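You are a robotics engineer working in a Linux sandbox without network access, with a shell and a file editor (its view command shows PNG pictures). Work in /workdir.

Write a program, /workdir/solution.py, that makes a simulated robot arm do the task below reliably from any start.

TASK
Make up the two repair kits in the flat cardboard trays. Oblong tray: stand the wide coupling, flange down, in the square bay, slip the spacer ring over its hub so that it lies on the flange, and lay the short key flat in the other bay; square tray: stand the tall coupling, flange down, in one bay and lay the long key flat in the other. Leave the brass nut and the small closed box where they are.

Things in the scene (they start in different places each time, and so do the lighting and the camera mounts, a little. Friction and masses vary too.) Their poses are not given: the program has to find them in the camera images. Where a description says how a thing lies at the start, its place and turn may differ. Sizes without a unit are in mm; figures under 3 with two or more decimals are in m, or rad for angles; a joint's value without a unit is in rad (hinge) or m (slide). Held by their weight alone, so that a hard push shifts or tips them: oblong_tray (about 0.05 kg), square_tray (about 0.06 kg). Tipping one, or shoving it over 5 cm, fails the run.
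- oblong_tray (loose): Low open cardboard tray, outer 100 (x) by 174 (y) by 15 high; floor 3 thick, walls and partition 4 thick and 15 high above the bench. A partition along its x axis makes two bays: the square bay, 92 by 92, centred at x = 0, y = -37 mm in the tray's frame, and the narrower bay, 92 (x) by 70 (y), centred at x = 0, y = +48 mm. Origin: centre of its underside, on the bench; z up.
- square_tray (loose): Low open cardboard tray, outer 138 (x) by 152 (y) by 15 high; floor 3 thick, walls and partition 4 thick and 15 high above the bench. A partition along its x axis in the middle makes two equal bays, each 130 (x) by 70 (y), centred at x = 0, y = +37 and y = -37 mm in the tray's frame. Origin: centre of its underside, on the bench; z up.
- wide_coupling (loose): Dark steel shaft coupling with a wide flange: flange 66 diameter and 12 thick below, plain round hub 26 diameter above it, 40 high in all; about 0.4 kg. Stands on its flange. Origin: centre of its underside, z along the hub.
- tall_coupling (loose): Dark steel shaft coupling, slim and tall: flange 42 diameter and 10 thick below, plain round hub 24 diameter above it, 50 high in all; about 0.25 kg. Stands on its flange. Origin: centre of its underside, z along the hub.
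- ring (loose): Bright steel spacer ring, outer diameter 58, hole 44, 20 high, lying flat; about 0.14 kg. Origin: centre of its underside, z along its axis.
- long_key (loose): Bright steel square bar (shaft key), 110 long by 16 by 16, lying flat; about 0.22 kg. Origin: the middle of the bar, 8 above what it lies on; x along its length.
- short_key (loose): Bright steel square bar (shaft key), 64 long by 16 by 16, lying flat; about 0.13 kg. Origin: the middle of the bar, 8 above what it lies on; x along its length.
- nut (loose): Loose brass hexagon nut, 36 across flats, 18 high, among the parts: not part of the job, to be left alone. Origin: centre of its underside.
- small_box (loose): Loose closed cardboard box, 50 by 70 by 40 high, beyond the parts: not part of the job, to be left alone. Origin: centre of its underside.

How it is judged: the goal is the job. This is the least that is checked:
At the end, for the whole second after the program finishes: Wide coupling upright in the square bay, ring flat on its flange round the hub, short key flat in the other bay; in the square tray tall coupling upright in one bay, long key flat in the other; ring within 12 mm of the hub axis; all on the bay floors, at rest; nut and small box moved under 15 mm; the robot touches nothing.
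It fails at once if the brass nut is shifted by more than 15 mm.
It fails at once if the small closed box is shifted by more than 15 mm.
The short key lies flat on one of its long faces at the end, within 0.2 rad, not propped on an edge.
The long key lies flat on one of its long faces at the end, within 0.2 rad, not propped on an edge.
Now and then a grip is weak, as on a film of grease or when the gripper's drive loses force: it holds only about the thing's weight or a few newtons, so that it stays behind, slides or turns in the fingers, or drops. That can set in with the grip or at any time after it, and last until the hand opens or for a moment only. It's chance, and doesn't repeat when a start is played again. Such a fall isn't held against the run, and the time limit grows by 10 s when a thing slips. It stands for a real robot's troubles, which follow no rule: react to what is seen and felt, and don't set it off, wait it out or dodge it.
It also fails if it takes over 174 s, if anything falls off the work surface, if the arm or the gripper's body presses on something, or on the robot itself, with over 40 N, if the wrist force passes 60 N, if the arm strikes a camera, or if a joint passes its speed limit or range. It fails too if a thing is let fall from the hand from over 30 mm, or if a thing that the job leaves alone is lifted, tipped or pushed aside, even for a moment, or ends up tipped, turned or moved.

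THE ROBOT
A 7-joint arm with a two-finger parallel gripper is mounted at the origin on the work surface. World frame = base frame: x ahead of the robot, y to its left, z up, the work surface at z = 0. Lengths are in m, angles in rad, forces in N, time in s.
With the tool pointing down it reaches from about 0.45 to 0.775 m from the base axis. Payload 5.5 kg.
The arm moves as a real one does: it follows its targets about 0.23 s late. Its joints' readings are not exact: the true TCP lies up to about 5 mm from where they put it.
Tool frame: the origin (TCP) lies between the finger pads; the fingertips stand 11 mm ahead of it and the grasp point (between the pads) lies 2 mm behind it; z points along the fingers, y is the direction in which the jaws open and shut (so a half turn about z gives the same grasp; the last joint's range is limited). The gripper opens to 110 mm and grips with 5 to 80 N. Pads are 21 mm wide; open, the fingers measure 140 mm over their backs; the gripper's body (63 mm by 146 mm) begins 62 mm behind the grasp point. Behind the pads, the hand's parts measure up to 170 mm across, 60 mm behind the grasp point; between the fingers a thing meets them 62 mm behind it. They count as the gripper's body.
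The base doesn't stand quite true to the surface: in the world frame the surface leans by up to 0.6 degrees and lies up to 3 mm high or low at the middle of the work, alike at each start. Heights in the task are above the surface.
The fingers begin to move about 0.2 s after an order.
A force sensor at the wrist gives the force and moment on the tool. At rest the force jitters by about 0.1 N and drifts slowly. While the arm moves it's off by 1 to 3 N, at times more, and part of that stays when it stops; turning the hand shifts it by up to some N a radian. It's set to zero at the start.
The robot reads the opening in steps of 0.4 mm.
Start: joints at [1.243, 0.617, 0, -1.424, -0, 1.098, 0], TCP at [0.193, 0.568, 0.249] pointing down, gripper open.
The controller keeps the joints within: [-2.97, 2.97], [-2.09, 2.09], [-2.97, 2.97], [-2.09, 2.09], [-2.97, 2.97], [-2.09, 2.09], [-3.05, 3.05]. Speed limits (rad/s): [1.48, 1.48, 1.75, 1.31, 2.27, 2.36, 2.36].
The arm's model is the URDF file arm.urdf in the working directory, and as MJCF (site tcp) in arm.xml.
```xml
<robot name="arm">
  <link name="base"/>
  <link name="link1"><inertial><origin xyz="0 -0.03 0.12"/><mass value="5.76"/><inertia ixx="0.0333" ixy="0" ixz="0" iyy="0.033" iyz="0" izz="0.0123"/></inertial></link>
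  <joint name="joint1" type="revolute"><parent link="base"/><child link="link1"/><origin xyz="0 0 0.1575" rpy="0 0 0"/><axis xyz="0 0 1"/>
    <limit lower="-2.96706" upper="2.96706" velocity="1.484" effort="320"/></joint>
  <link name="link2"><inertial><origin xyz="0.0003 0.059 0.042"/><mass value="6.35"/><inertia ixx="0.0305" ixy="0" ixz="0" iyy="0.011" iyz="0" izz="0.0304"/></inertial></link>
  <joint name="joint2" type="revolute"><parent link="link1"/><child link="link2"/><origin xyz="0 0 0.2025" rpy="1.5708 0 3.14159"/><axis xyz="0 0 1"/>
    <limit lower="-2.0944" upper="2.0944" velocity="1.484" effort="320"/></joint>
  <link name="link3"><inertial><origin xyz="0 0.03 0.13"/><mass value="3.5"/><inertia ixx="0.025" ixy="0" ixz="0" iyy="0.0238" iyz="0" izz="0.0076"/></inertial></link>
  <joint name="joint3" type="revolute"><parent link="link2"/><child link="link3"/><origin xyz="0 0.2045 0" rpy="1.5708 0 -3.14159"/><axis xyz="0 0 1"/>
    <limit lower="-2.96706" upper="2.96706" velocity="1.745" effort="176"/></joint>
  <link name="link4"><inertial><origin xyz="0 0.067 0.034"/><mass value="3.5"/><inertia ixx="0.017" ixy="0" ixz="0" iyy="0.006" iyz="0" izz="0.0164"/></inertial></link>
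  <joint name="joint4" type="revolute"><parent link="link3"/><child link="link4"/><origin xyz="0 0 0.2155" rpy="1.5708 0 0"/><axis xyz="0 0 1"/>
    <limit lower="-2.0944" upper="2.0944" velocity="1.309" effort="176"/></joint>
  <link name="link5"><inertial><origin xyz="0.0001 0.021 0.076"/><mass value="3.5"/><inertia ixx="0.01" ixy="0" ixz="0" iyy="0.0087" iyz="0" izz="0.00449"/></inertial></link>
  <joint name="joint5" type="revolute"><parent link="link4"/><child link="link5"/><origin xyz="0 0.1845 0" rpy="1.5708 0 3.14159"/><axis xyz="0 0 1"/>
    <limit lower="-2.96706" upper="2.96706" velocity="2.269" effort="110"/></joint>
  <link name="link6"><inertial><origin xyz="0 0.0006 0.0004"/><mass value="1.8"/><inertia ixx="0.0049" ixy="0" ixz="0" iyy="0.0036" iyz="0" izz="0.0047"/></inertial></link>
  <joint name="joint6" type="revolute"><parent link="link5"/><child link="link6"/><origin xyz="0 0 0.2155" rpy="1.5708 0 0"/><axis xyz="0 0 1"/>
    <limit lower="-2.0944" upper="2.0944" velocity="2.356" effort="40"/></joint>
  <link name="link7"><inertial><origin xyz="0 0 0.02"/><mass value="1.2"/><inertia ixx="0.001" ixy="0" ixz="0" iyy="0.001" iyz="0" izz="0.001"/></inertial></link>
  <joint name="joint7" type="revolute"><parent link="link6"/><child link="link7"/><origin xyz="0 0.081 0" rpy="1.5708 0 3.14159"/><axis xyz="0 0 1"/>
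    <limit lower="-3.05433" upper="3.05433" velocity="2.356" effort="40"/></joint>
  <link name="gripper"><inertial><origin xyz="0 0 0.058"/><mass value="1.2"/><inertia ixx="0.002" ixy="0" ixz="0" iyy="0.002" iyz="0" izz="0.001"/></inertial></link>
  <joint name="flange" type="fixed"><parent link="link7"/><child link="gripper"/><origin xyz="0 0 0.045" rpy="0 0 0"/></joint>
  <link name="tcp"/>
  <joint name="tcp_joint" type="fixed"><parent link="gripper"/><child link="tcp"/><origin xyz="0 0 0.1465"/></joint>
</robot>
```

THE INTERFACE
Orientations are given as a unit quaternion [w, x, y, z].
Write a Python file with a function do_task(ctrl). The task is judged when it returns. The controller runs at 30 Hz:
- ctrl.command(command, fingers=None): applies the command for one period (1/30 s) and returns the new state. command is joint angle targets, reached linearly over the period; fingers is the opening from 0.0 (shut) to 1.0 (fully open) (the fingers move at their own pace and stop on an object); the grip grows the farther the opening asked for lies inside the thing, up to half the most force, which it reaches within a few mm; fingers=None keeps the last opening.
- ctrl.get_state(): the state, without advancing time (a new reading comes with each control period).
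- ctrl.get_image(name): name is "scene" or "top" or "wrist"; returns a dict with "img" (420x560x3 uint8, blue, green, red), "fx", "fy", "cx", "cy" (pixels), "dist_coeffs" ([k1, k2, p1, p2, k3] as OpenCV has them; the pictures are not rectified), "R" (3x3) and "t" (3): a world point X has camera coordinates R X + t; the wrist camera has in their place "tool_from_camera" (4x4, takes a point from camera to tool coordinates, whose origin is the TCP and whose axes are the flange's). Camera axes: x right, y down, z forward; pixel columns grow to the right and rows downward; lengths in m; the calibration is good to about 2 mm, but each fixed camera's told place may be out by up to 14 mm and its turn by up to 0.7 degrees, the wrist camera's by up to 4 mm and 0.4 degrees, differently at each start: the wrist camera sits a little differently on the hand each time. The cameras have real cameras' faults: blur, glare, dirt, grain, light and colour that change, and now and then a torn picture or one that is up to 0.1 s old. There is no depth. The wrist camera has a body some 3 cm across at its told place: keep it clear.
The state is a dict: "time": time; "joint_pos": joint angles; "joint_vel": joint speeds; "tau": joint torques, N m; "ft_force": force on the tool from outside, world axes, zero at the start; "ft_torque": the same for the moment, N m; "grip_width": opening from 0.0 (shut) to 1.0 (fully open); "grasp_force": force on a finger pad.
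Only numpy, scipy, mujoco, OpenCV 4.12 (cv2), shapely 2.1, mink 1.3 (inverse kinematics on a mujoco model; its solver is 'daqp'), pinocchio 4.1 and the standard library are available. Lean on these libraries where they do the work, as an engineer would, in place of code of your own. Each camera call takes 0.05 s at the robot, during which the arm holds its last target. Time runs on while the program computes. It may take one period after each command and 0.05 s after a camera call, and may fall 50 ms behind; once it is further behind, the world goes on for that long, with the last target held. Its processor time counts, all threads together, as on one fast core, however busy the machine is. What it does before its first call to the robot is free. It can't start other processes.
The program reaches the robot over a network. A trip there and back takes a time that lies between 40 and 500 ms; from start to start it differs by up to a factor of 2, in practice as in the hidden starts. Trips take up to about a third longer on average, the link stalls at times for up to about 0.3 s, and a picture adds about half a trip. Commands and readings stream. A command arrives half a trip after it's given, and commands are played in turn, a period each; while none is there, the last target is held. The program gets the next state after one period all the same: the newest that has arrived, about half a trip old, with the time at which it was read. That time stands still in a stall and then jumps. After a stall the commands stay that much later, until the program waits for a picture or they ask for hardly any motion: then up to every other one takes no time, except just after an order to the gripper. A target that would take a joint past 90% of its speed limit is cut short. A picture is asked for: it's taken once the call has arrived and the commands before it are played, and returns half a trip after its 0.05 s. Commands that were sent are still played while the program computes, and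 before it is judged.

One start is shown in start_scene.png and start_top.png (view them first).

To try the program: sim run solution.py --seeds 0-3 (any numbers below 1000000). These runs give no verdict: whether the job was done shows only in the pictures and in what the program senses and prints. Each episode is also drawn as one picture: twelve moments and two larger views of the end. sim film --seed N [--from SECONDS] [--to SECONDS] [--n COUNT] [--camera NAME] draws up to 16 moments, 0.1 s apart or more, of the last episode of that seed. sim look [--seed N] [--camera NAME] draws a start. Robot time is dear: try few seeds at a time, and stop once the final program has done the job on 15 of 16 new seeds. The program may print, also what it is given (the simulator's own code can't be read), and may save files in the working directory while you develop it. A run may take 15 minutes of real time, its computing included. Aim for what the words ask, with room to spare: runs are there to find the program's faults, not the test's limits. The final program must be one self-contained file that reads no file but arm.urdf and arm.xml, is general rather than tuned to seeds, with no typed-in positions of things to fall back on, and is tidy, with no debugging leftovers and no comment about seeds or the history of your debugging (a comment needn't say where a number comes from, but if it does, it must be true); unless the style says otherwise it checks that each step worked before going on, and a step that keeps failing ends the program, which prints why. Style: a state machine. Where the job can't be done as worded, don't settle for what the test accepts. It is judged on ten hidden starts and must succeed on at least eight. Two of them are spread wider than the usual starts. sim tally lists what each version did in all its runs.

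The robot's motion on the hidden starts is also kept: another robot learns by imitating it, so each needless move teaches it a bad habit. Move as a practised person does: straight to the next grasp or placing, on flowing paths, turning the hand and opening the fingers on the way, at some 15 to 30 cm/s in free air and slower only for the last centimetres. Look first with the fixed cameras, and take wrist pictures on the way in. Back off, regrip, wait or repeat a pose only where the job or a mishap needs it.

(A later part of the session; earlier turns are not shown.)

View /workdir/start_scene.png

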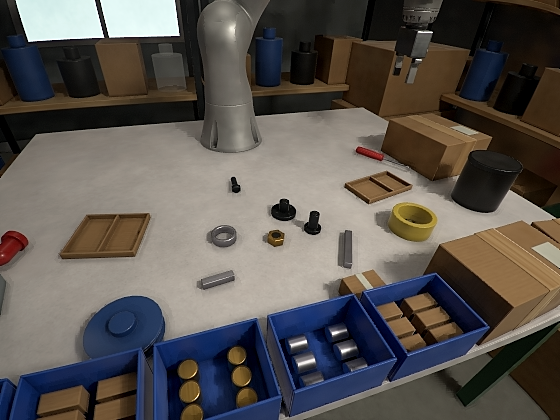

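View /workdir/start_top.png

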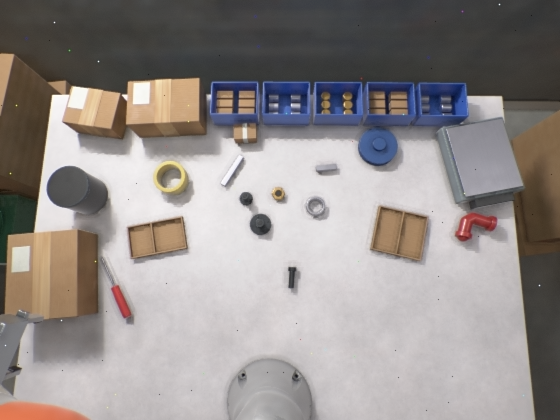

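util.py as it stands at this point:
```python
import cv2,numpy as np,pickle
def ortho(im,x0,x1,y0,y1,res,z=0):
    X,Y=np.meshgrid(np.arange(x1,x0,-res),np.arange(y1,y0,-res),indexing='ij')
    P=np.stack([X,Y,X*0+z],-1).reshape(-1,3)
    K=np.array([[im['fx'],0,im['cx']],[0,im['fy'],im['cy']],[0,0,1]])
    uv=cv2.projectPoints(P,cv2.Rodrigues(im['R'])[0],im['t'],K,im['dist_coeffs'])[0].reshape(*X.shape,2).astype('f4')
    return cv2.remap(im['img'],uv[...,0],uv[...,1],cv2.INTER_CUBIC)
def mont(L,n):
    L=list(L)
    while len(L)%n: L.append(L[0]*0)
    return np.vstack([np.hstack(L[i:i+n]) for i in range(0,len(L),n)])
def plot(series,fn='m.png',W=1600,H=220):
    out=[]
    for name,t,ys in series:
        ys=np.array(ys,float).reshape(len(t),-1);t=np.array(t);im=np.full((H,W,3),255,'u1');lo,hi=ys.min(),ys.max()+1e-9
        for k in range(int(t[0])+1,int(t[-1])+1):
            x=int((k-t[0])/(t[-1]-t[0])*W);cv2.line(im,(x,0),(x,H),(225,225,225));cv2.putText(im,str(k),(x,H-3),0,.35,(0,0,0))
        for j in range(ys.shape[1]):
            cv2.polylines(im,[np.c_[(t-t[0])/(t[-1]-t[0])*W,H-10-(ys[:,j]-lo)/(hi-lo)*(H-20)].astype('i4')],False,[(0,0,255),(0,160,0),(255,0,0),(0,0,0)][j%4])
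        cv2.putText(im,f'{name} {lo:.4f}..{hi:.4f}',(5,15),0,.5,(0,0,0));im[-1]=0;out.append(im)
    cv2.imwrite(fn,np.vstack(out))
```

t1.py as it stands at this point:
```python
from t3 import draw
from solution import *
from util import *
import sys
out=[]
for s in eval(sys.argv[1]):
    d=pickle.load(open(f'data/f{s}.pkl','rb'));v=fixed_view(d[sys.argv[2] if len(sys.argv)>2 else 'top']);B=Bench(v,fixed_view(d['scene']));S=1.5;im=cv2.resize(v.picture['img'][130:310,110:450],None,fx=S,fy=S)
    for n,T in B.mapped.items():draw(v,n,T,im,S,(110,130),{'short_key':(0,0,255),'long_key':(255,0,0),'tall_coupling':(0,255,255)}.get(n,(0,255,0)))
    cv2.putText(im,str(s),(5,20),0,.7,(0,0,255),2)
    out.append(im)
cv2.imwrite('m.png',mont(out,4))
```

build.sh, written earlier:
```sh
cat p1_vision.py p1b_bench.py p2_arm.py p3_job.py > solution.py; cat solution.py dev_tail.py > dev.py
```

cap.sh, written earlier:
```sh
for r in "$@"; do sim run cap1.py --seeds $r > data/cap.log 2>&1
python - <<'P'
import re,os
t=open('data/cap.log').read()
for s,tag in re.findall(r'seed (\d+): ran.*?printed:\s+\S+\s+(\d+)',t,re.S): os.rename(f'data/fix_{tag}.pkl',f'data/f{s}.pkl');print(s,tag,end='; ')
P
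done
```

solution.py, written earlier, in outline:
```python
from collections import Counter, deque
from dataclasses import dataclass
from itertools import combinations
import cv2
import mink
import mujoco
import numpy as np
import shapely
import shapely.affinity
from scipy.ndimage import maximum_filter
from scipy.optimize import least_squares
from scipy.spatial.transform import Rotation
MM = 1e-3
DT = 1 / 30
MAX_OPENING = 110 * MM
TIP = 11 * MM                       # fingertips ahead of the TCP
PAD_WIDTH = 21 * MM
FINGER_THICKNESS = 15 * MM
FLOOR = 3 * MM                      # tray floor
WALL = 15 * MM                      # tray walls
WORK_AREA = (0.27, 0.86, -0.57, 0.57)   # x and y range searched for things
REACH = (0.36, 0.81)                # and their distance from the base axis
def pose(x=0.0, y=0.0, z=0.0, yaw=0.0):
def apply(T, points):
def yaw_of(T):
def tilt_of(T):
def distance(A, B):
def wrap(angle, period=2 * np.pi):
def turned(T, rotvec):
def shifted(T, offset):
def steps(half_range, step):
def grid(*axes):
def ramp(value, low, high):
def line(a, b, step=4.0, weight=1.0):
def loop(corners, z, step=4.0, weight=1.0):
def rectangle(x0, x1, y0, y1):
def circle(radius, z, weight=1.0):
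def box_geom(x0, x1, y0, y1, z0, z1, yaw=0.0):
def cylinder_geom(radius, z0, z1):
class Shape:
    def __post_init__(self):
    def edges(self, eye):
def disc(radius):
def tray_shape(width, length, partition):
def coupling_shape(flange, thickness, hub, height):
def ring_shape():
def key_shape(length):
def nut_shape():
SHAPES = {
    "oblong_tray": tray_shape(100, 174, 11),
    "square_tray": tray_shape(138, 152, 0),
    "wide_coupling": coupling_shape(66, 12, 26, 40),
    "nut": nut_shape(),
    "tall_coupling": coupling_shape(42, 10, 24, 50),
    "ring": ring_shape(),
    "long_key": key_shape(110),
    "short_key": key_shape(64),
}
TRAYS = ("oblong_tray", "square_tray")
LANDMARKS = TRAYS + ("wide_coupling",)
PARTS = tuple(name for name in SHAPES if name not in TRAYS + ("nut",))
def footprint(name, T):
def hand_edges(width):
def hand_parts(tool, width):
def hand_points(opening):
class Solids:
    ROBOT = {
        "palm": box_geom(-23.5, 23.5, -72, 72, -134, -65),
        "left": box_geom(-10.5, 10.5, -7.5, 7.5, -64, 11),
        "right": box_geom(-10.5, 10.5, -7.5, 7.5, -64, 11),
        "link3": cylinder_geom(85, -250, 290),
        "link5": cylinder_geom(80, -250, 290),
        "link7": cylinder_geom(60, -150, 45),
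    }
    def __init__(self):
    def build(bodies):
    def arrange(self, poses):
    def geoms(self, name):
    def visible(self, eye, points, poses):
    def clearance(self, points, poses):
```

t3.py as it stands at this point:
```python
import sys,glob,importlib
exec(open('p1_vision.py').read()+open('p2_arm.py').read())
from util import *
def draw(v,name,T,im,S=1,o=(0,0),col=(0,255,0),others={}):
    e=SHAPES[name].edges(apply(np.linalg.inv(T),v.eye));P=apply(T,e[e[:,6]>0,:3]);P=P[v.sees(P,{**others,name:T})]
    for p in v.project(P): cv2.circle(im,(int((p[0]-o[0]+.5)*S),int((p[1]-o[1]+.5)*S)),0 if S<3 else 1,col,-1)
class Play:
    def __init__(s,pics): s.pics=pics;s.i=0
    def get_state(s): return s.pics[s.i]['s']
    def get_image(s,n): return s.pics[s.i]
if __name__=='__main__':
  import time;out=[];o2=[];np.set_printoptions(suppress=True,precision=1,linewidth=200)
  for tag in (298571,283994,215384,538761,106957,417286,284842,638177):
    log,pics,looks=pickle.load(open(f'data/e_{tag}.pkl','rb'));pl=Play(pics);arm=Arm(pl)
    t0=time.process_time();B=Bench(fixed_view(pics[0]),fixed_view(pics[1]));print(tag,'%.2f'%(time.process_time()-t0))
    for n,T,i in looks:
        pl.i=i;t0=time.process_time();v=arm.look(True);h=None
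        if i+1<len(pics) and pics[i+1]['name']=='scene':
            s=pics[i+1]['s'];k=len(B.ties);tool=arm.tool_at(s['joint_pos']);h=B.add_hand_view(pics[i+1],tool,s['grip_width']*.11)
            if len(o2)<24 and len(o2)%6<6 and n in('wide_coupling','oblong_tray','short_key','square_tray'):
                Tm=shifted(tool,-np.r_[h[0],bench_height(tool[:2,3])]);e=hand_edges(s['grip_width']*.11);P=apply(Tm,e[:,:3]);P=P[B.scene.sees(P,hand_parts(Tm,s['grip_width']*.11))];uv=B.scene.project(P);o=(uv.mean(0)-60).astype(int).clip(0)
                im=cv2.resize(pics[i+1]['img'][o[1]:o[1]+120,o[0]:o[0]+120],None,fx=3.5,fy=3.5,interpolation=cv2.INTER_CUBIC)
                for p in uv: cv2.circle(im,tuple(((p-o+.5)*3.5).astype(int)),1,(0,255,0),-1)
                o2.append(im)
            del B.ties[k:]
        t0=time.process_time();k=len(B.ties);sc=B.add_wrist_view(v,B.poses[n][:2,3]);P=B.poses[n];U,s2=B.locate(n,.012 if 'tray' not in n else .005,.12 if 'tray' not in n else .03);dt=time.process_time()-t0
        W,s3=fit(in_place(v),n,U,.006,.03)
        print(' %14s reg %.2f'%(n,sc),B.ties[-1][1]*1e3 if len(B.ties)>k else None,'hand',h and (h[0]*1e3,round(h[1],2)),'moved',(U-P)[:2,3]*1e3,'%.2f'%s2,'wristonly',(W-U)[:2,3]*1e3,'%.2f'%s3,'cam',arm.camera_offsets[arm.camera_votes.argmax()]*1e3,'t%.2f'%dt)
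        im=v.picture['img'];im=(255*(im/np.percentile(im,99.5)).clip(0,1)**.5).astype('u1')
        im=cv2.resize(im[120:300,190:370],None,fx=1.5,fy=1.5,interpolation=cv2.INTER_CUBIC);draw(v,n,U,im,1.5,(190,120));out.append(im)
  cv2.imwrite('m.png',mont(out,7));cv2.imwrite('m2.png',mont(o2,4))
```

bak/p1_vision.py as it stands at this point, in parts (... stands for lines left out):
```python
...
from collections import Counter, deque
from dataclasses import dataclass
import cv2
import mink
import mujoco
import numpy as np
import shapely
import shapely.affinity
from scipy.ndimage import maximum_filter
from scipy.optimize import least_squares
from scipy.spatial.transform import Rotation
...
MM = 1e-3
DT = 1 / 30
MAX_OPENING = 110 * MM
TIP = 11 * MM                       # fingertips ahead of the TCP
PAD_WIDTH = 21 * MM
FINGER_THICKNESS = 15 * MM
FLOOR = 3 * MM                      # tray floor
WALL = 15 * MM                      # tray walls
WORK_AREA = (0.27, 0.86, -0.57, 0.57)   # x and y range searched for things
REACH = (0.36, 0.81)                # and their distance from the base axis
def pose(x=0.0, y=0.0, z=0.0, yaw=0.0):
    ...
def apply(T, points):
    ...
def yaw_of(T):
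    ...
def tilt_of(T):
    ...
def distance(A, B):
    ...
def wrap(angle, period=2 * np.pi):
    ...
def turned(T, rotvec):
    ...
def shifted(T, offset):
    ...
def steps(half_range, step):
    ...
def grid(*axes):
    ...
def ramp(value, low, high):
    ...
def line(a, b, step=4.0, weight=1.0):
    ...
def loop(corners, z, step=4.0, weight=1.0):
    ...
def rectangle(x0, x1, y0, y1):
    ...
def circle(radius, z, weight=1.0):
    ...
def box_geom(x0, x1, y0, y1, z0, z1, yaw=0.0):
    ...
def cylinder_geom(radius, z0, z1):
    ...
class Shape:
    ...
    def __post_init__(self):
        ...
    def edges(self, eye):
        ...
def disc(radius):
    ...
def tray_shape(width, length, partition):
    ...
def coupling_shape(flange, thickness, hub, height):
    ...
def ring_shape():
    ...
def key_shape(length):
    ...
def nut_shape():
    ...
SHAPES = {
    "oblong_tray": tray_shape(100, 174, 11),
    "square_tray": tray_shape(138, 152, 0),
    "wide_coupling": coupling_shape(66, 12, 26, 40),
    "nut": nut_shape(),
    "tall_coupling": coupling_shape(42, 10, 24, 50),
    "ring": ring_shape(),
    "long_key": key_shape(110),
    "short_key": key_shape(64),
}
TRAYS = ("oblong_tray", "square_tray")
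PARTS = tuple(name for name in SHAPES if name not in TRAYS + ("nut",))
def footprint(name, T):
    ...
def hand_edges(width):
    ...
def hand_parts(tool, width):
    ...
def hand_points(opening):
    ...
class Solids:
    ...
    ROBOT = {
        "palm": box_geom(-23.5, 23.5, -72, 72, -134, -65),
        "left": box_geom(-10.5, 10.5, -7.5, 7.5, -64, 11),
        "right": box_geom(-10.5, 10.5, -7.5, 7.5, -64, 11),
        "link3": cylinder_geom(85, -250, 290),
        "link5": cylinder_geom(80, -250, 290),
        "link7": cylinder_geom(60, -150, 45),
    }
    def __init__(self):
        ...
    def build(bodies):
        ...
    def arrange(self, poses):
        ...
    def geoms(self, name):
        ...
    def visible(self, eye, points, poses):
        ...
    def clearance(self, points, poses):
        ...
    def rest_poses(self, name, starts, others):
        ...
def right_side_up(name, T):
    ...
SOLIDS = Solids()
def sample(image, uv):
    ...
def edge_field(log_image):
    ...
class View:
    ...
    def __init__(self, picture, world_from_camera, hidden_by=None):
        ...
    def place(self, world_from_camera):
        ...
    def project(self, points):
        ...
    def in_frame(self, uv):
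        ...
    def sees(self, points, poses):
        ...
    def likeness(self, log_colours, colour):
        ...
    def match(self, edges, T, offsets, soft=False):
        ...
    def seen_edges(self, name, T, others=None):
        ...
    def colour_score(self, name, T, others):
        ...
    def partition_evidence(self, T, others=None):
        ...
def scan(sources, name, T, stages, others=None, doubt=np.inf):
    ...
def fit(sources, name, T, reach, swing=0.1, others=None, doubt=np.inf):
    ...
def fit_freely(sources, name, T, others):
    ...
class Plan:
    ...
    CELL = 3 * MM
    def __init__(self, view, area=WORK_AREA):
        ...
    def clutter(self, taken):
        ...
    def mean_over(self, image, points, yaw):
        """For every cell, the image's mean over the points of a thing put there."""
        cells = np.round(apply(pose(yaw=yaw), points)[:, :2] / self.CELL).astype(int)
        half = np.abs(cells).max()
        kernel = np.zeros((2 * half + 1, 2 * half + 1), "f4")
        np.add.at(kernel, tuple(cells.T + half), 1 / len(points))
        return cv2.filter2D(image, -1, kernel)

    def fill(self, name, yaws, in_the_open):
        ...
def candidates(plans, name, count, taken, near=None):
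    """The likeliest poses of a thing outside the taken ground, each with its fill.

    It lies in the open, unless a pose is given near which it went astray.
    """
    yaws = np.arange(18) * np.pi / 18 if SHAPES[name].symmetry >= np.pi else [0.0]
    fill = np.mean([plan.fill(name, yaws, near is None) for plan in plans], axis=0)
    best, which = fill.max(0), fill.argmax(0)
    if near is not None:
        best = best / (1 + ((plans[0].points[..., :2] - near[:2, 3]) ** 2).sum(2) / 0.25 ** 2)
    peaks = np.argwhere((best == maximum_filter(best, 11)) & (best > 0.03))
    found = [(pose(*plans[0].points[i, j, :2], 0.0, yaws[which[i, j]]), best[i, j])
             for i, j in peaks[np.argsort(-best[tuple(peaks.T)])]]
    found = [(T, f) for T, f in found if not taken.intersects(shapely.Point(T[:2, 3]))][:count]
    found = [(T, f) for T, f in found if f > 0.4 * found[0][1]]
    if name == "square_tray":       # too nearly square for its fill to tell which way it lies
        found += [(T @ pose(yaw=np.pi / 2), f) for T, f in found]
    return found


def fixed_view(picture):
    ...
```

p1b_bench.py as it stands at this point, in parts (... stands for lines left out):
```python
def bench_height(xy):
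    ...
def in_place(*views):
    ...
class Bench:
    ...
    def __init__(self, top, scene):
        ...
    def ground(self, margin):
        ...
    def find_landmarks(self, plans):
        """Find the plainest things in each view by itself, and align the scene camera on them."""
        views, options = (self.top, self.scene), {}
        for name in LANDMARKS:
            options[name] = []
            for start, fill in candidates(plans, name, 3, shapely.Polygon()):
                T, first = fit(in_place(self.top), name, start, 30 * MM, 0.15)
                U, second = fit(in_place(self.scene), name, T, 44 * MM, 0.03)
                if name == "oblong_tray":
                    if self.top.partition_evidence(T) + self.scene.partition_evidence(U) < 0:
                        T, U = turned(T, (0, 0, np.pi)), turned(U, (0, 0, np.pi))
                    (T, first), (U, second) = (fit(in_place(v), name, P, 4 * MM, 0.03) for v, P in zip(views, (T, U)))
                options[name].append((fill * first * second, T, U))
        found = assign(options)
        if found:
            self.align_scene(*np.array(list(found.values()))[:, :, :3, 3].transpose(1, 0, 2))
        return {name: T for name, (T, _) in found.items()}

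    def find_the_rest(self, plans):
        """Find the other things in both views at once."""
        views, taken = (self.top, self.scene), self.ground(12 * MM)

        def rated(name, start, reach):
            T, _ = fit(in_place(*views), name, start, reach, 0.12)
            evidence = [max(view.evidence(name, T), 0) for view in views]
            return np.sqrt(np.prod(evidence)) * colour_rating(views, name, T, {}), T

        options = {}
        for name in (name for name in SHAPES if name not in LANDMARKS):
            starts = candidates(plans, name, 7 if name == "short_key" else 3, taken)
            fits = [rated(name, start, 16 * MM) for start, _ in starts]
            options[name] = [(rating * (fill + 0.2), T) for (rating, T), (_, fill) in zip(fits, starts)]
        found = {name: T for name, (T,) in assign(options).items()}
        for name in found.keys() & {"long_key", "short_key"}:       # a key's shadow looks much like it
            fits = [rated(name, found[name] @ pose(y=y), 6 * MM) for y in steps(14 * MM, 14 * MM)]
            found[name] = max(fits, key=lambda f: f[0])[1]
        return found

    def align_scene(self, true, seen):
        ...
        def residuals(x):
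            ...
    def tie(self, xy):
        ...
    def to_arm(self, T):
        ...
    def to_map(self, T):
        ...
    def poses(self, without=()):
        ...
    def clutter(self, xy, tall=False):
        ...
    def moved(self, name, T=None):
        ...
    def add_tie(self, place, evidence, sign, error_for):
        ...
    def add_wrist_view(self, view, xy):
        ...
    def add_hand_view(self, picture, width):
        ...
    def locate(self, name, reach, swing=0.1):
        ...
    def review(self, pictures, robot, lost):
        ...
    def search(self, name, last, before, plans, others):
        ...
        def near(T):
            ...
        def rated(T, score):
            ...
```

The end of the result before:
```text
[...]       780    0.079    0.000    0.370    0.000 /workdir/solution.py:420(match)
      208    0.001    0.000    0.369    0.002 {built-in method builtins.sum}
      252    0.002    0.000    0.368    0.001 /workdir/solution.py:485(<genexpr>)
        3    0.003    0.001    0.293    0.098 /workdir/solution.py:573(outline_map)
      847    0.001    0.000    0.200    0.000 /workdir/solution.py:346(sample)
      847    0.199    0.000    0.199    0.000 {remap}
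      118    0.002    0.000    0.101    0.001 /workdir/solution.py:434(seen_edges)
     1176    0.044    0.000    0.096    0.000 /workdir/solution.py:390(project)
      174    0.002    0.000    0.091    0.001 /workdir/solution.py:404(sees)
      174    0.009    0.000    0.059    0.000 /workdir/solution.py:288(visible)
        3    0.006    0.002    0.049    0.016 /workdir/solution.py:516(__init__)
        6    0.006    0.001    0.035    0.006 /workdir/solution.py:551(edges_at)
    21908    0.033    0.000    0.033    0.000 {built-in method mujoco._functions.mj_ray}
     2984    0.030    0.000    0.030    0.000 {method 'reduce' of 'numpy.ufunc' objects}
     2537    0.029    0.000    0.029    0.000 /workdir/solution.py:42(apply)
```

```bash
cd /workdir && cat > t24.py <<'E'
from solution import *
from util import *
GT=pickle.load(open('data/gt.pkl','rb'));R=[];out=[]
for s,G in GT.items():
    d=pickle.load(open(f'data/f{s}.pkl','rb'));V=[fixed_view(d[k]) for k in('top','scene')];P=[Plan(v) for v in V]
    for n in TRAYS:
        i,j=((G[n][:2,3]-P[0].origin)/.003).astype(int)
        f=[fill_map([p],SHAPES[n],[yaw_of(G[n])],True)[0,max(i-8,0):i+9,max(j-8,0):j+9].max() for p in P];R.append((sum(f),s,n,np.round(f,2),G[n][:2,3].round(2)))
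    if s==16:out=[np.hstack([cv2.resize(ortho(d[k],.27,.86,-.57,.57,.003,.012),(380,197)),cv2.resize(cv2.cvtColor((p.presence('card',True)[0][::-1,::-1]*255).astype('u1'),8),(380,197))]) for k,p in zip(('top','scene'),P)]
for r in sorted(R,key=lambda r:r[0])[:12]:print(r)
cv2.imwrite('m.png',cv2.resize(np.vstack(out),None,fx=2,fy=2))
E
python t24.py
```

View /workdir/m.png

```text
(np.float32(1.0020415), 21, 'square_tray', array([1., 0.], dtype=float32), array([ 0.41, -0.19]))
(np.float32(1.1042879), 29, 'oblong_tray', array([1. , 0.1], dtype=float32), array([0.53, 0.36]))
(np.float32(1.2550113), 39, 'oblong_tray', array([0.41, 0.84], dtype=float32), array([ 0.42, -0.21]))
(np.float32(1.480083), 38, 'square_tray', array([1.  , 0.48], dtype=float32), array([ 0.5 , -0.32]))
(np.float32(1.4884925), 103, 'square_tray', array([1.  , 0.49], dtype=float32), array([0.52, 0.34]))
(np.float32(1.5990617), 16, 'oblong_tray', array([1. , 0.6], dtype=float32), array([ 0.41, -0.41]))
(np.float32(1.6105806), 31, 'square_tray', array([1.  , 0.61], dtype=float32), array([0.55, 0.36]))
(np.float32(1.6183258), 19, 'square_tray', array([1.  , 0.62], dtype=float32), array([0.42, 0.34]))
(np.float32(1.6696084), 30, 'oblong_tray', array([1.  , 0.67], dtype=float32), array([0.34, 0.27]))
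(np.float32(1.6741779), 0, 'oblong_tray', array([0.94, 0.73], dtype=float32), array([0.48, 0.32]))
(np.float32(1.6926799), 102, 'oblong_tray', array([1.  , 0.69], dtype=float32), array([0.54, 0.37]))
(np.float32(1.7040629), 34, 'oblong_tray', array([1. , 0.7], dtype=float32), array([0.41, 0.26]))
```

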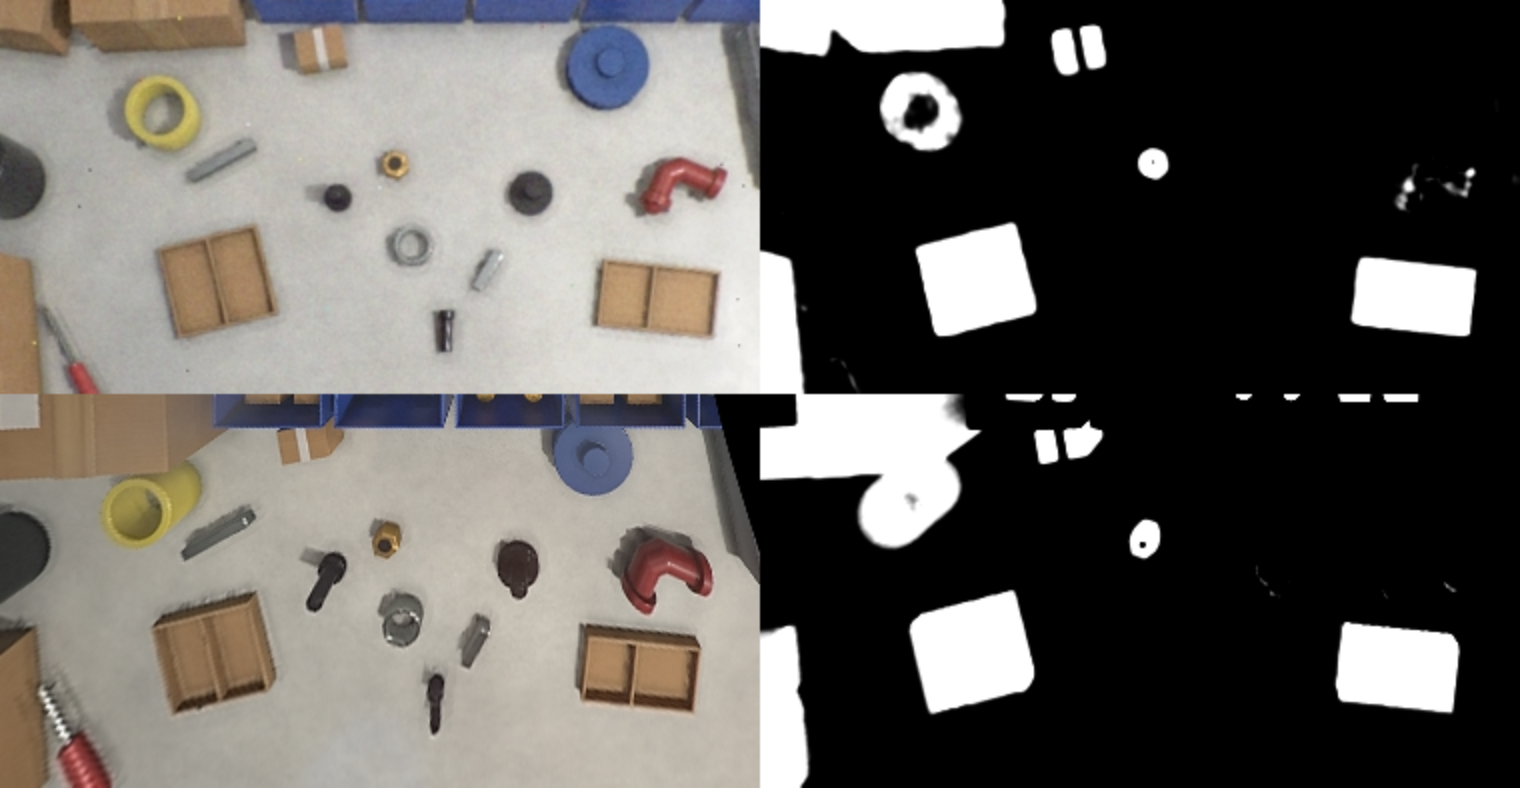

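```bash
cd /workdir && python - <<'E'
def sub(f,a,b):
    s=open(f).read();assert s.count(a)==1,(f,a,s.count(a));open(f,'w').write(s.replace(a,b))
sub('p1_vision.py','cv2.filter2D(image, -1, kernel)','cv2.filter2D(image, -1, kernel, borderType=cv2.BORDER_REPLICATE)')
sub('p1_vision.py','maximum_filter(best, 11)','maximum_filter(best, 21 if name in TRAYS else 11)')
sub('p1b_bench.py','''            return np.sqrt(np.prod(evidence)) * colour_rating(views, name, T, {}), T
''','''            stray = np.linalg.norm(T[:2, 3] - middle) / 0.45
            return np.sqrt(np.prod(evidence)) * colour_rating(views, name, T, {}) / (1 + stray ** 4), T
''')
sub('p1b_bench.py','''        views, taken = (self.top, self.scene), self.ground(12 * MM)
''','''        views, taken = (self.top, self.scene), self.ground(12 * MM)
        middle = shapely.get_coordinates(taken.centroid)    # the parts lie about and between the trays
''')
sub('p1b_bench.py','name, 3, shapely.Polygon()','name, 3 if name in TRAYS else 4, shapely.Polygon()')
E
sh build.sh; python t22.py;  sh cap.sh 40-59; python t1.py "range(40,60)"; python t22.py "range(40,60)"
```

View /workdir/m.png

```text
time 4.017247739727272
BAD (11, 'top') [('short_key', 2)]
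BAD (11, 'top2') [('short_key', 2)]
BAD (14, 'top') [('oblong_tray', 8), ('short_key', 5)]
BAD (25, 'top') [('long_key', 6)]
BAD (25, 'top2') [('long_key', 5)]
BAD (33, 'top') [('short_key', 6)]
BAD (33, 'top2') [('short_key', 6)]
BAD (38, 'top') [('ring', 8)]
BAD (38, 'top2') [('ring', 7)]
BAD (39, 'top') [('ring', 9)]
BAD (39, 'top2') [('oblong_tray', 7), ('ring', 8), ('short_key', 6)]
oblong_tray ['7.46 s1 [0.66 0.33] d676', '8.86 s32 [0.61 0.43] d791', '9.21 s32 [0.61 0.43] d792', '9.85 s1 [0.66 0.33] d671', '11.47 s16 [0.42 0.23] d647', '11.55 s36 [0.66 0.42] d131']
square_tray ['1.73 s103 [0.52 0.32] d18', '1.76 s103 [0.52 0.32] d17', '1.90 s22 [0.48 0.28] d9', '1.93 s22 [0.48 0.28] d9', '1.99 s27 [0.55 0.27] d10', '2.00 s27 [0.55 0.27] d10']
wide_coupling ['2.61 s16 [ 0.49 -0.04] d199', '2.71 s16 [ 0.49 -0.04] d199', '2.93 s29 [ 0.49 -0.02] d201', '2.95 s29 [ 0.49 -0.02] d201', '3.39 s39 [0.45 0.19] d232', '3.42 s39 [0.45 0.19] d232']
nut ['45.61 s3 [0.62 0.13] d157', '46.91 s3 [0.62 0.13] d157', '256.89 s22 [ 0.63 -0.22] d205', '314.09 s22 [ 0.63 -0.22] d204', '370.73 s20 [0.44 0.02] d111']
tall_coupling ['3.46 s0 [0.37 0.04] d342', '3.46 s0 [0.37 0.04] d342', '6.19 s32 [0.39 0.04] d319', '6.50 s27 [0.39 0.04] d296', '6.73 s22 [ 0.35 -0.06] d319', '6.81 s27 [0.39 0.04] d296']
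ring ['5.04 s20 [0.69 0.34] d506', '8.04 s38 [0.57 0.01] d135', '8.04 s38 [0.57 0.01] d135', '11.80 s14 [0.58 0.01] d120', '12.72 s16 [ 0.62 -0.02] d128', '13.44 s29 [0.57 0.  ] d76']
long_key ['1.66 s16 [ 0.48 -0.16] d423', '1.77 s16 [ 0.48 -0.16] d424', '2.01 s100 [ 0.36 -0.05] d297', '2.07 s25 [ 0.73 -0.29] d542', '2.14 s17 [0.59 0.03] d55', '2.15 s36 [ 0.71 -0.03] d141']
short_key ['1.66 s16 [0.63 0.22] d420', '1.77 s16 [0.63 0.22] d420', '2.01 s100 [ 0.66 -0.05] d135', '2.14 s17 [ 0.54 -0.02] d72', '2.15 s36 [ 0.55 -0.05] d146', '2.16 s17 [ 0.54 -0.02] d72']
40 144245; 41 227114; 42 610812; 43 345512; 44 119741; 45 256165; 46 252883; 47 62610; 48 359845; 49 42476; 50 465261; 51 201715; 52 469320; 53 491337; 54 332820; 55 265645; 56 278754; 57 8123; 58 1155861; 59 92828; time 3.9787452203
oblong_tray ['6.37 s55 [0.48 0.48] d753', '6.46 s55 [0.48 0.48] d753', '7.94 s51 [0.63 0.38] d715', '7.95 s51 [0.63 0.38] d715', '7.99 s58 [0.65 0.37] d726', '8.02 s41 [0.63 0.34] d151']
square_tray ['2.29 s42 [ 0.54 -0.3 ] d14', '2.30 s59 [0.58 0.29] d10', '2.30 s42 [ 0.54 -0.3 ] d14', '2.31 s59 [0.58 0.29] d10', '2.41 s41 [ 0.39 -0.29] d10', '2.43 s41 [ 0.39 -0.29] d10']
wide_coupling ['3.36 s40 [ 0.4  -0.13] d172', '3.38 s40 [ 0.4  -0.13] d172', '4.82 s42 [ 0.46 -0.02] d131', '4.84 s42 [ 0.46 -0.02] d131', '5.40 s44 [ 0.47 -0.08] d300', '5.45 s44 [ 0.47 -0.08] d300']
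nut ['88.20 s52 [ 0.61 -0.2 ] d292', '89.00 s52 [ 0.61 -0.2 ] d292']
tall_coupling ['4.16 s54 [ 0.37 -0.06] d129', '4.21 s54 [ 0.37 -0.06] d129', '7.31 s51 [ 0.37 -0.05] d140', '7.34 s51 [ 0.37 -0.05] d140', '7.48 s46 [ 0.36 -0.02] d325', '7.84 s46 [ 0.36 -0.02] d325']
ring ['10.53 s47 [0.63 0.02] d100', '10.63 s47 [0.63 0.02] d100', '12.71 s57 [ 0.72 -0.05] d108', '12.88 s59 [0.59 0.02] d143', '12.95 s59 [0.59 0.02] d143', '12.98 s42 [ 0.64 -0.13] d197']
long_key ['1.57 s43 [ 0.62 -0.02] d154', '1.62 s42 [0.58 0.07] d111', '1.63 s42 [0.58 0.07] d111', '1.66 s59 [0.57 0.17] d249', '1.74 s59 [0.55 0.16] d253', '1.93 s45 [ 0.38 -0.01] d330']
short_key ['1.57 s43 [ 0.69 -0.17] d179', '1.62 s42 [ 0.56 -0.05] d109', '1.63 s42 [ 0.56 -0.05] d109', '1.66 s59 [ 0.69 -0.07] d274', '1.74 s59 [ 0.69 -0.07] d274', '1.95 s55 [ 0.64 -0.05] d128']
```

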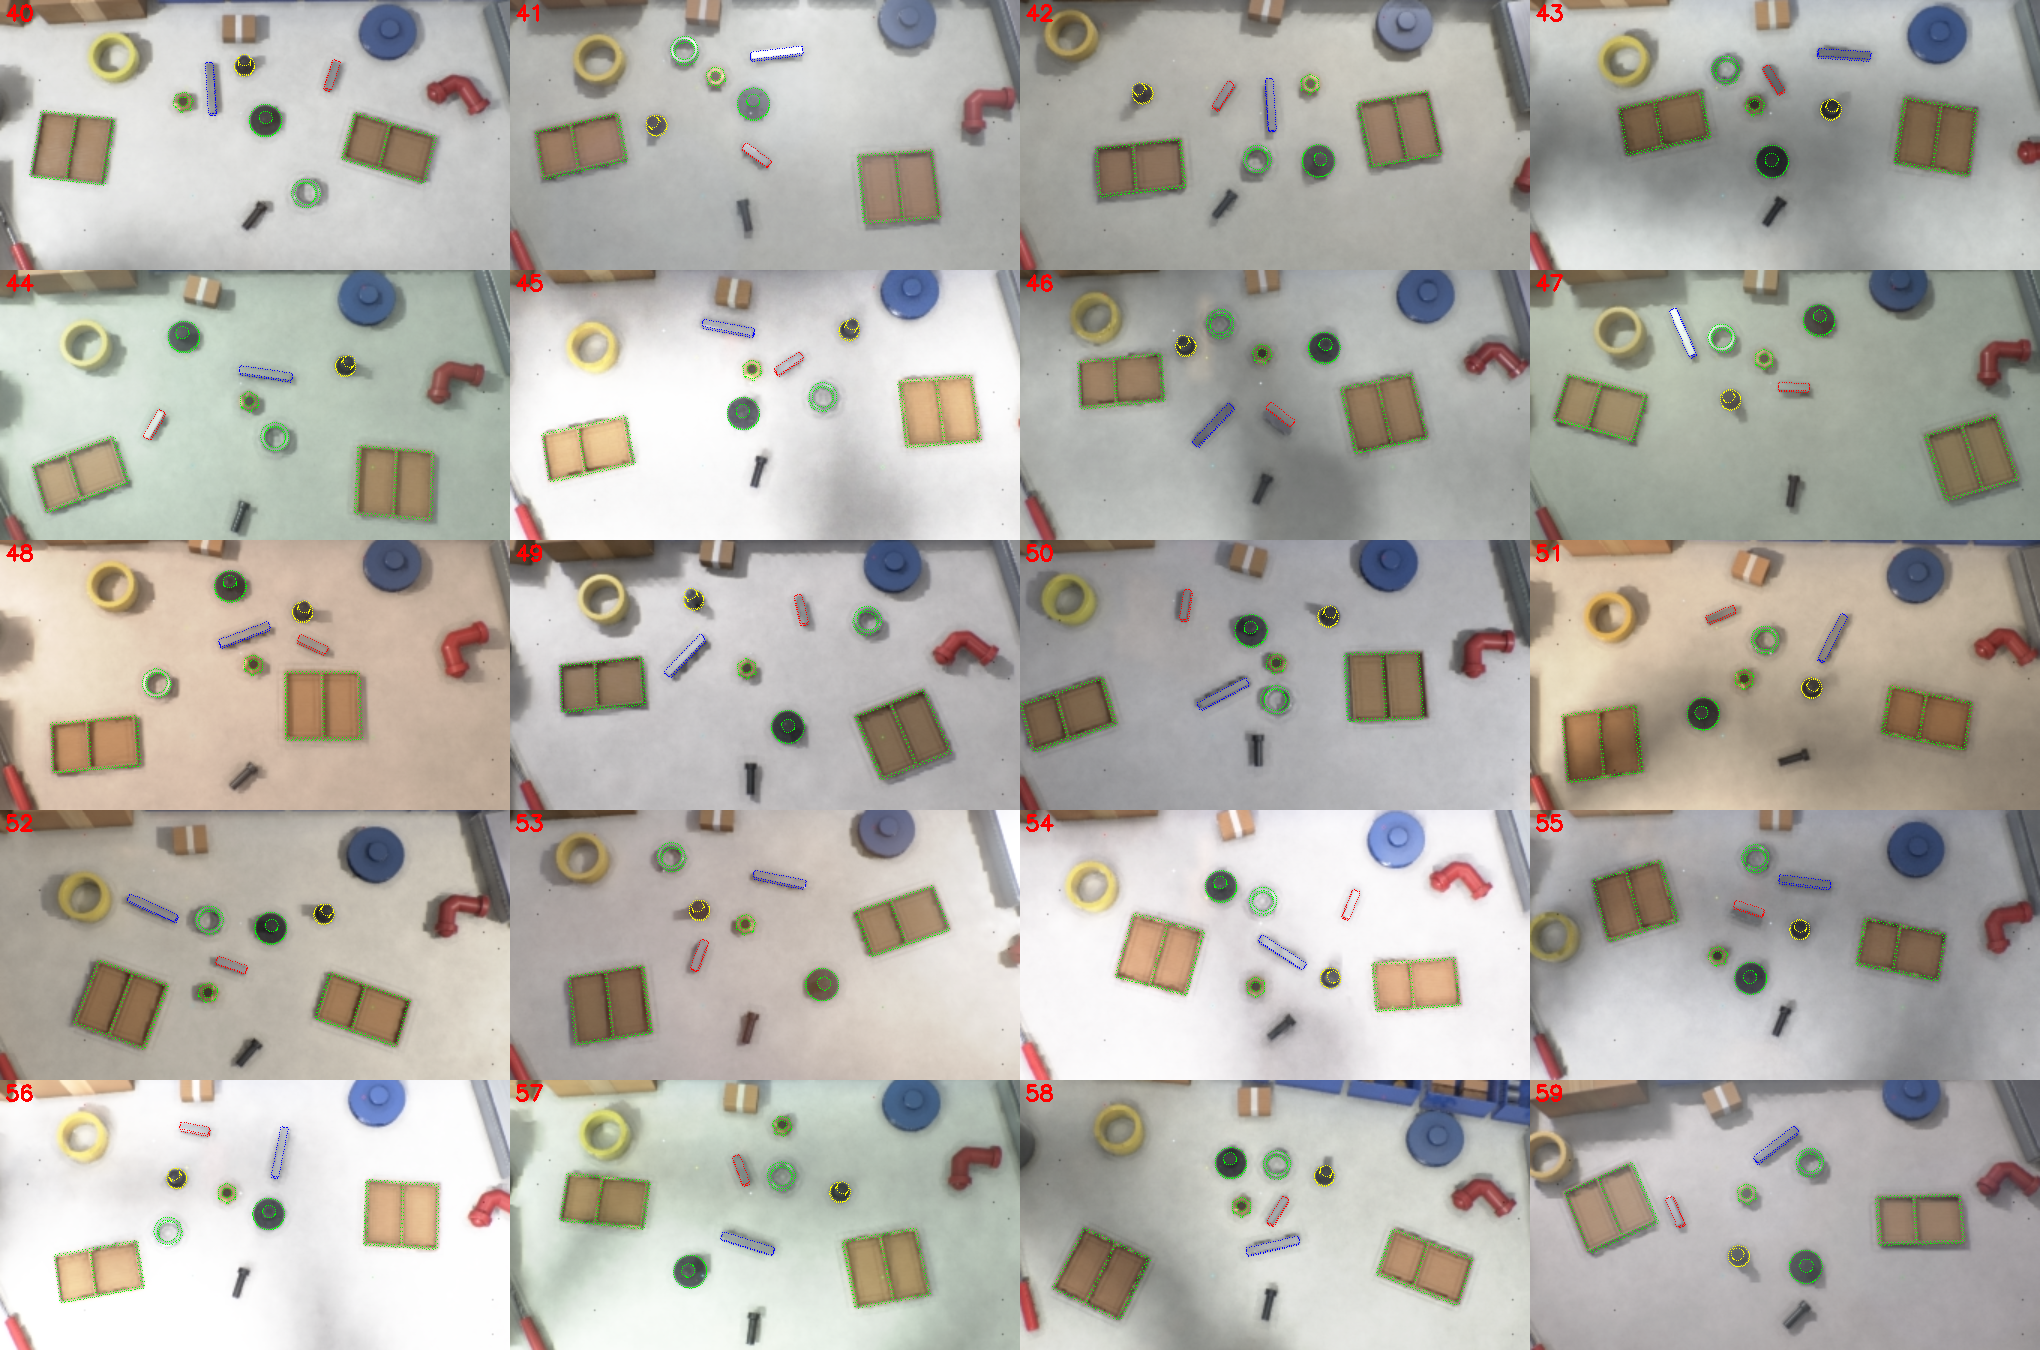

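```bash
cd /workdir && cat > t25.py <<'E'
from t3 import draw
import sys
from solution import *
from util import *
np.set_printoptions(precision=2,suppress=True);out=[]
for s,n in eval(sys.argv[1]):
    d=pickle.load(open(f'data/f{s}.pkl','rb'));B=Bench(fixed_view(d['top']),fixed_view(d['scene']));V=(B.top,B.scene);T=B.mapped[n];print(s,n,[round(v.black,2) for v in V])
    if 'key' in n:
      for y in(-.014,0,.014):
        U=fit(in_place(*V),n,T@pose(y=y),.006,.12)[0];print('   ',(np.linalg.inv(T)@U)[:2,3]*1e3,np.array([v.evidence(n,U) for v in V]),np.array([v.colour_score(n,U,{}) for v in V]))
    for v in V:
        h=60 if 'tray' in n else 36;o=(v.project(T[:3,3])-h).astype(int).clip(0,[560-2*h,420-2*h]);im=cv2.resize(v.picture['img'][o[1]:o[1]+2*h,o[0]:o[0]+2*h],(360,360),interpolation=cv2.INTER_CUBIC);draw(v,n,T,im,180/h,o);out.append(im)
cv2.imwrite('m.png',mont(out,4))
E
python t25.py "[(46,'short_key'),(55,'short_key'),(33,'short_key'),(25,'long_key'),(14,'oblong_tray'),(39,'ring'),(38,'short_key'),(3,'short_key')]"
```

View /workdir/m.png

```text
46 short_key [np.float32(-0.84), np.float32(-1.67)]
    [ 1.38 -1.35] [0.25 0.33] [1. 1.]
    [ 0.56 -0.06] [0.25 0.38] [1. 1.]
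    [-5.91 18.48] [0.2  0.56] [0.49 1.  ]
55 short_key [np.float32(-0.78), np.float32(-1.57)]
    [ 5.78 -2.66] [0.2 0.2] [1. 1.]
    [0. 0.] [0.19 0.4 ] [1. 1.]
    [ 0.47 17.1 ] [0.25 0.42] [0.64 1.  ]
33 short_key [np.float32(-0.85), np.float32(-1.57)]
    [ -0.89 -16.52] [0.27 0.11] [1. 1.]
    [-1.33  5.99] [0.31 0.28] [0.79 1.  ]
    [-0.89  6.25] [0.3  0.29] [0.77 1.  ]
25 long_key [np.float32(-0.89), np.float32(-1.1)]
    [-1.46 -3.28] [0.34 0.03] [1.   0.53]
    [0.95 2.87] [0.18 0.39] [1.   0.13]
    [4.69 3.05] [0.16 0.44] [1.  0.1]
14 oblong_tray [np.float32(-0.97), np.float32(-1.6)]
39 ring [np.float32(-0.9), np.float32(-1.32)]
38 short_key [np.float32(-0.92), np.float32(-1.02)]
    [ 0.65 -1.29] [0.27 0.24] [1. 1.]
    [0. 0.] [0.24 0.31] [1. 1.]
    [-2.38 14.55] [0.55 0.14] [0.58 1.  ]
3 short_key [np.float32(-0.86), np.float32(-1.68)]
    [ 2.36 -3.09] [0.27 0.14] [1.   0.98]
    [-0.26  0.1 ] [0.25 0.42] [1.   0.98]
    [-0.73 13.67] [0.49 0.09] [0.75 1.  ]
```

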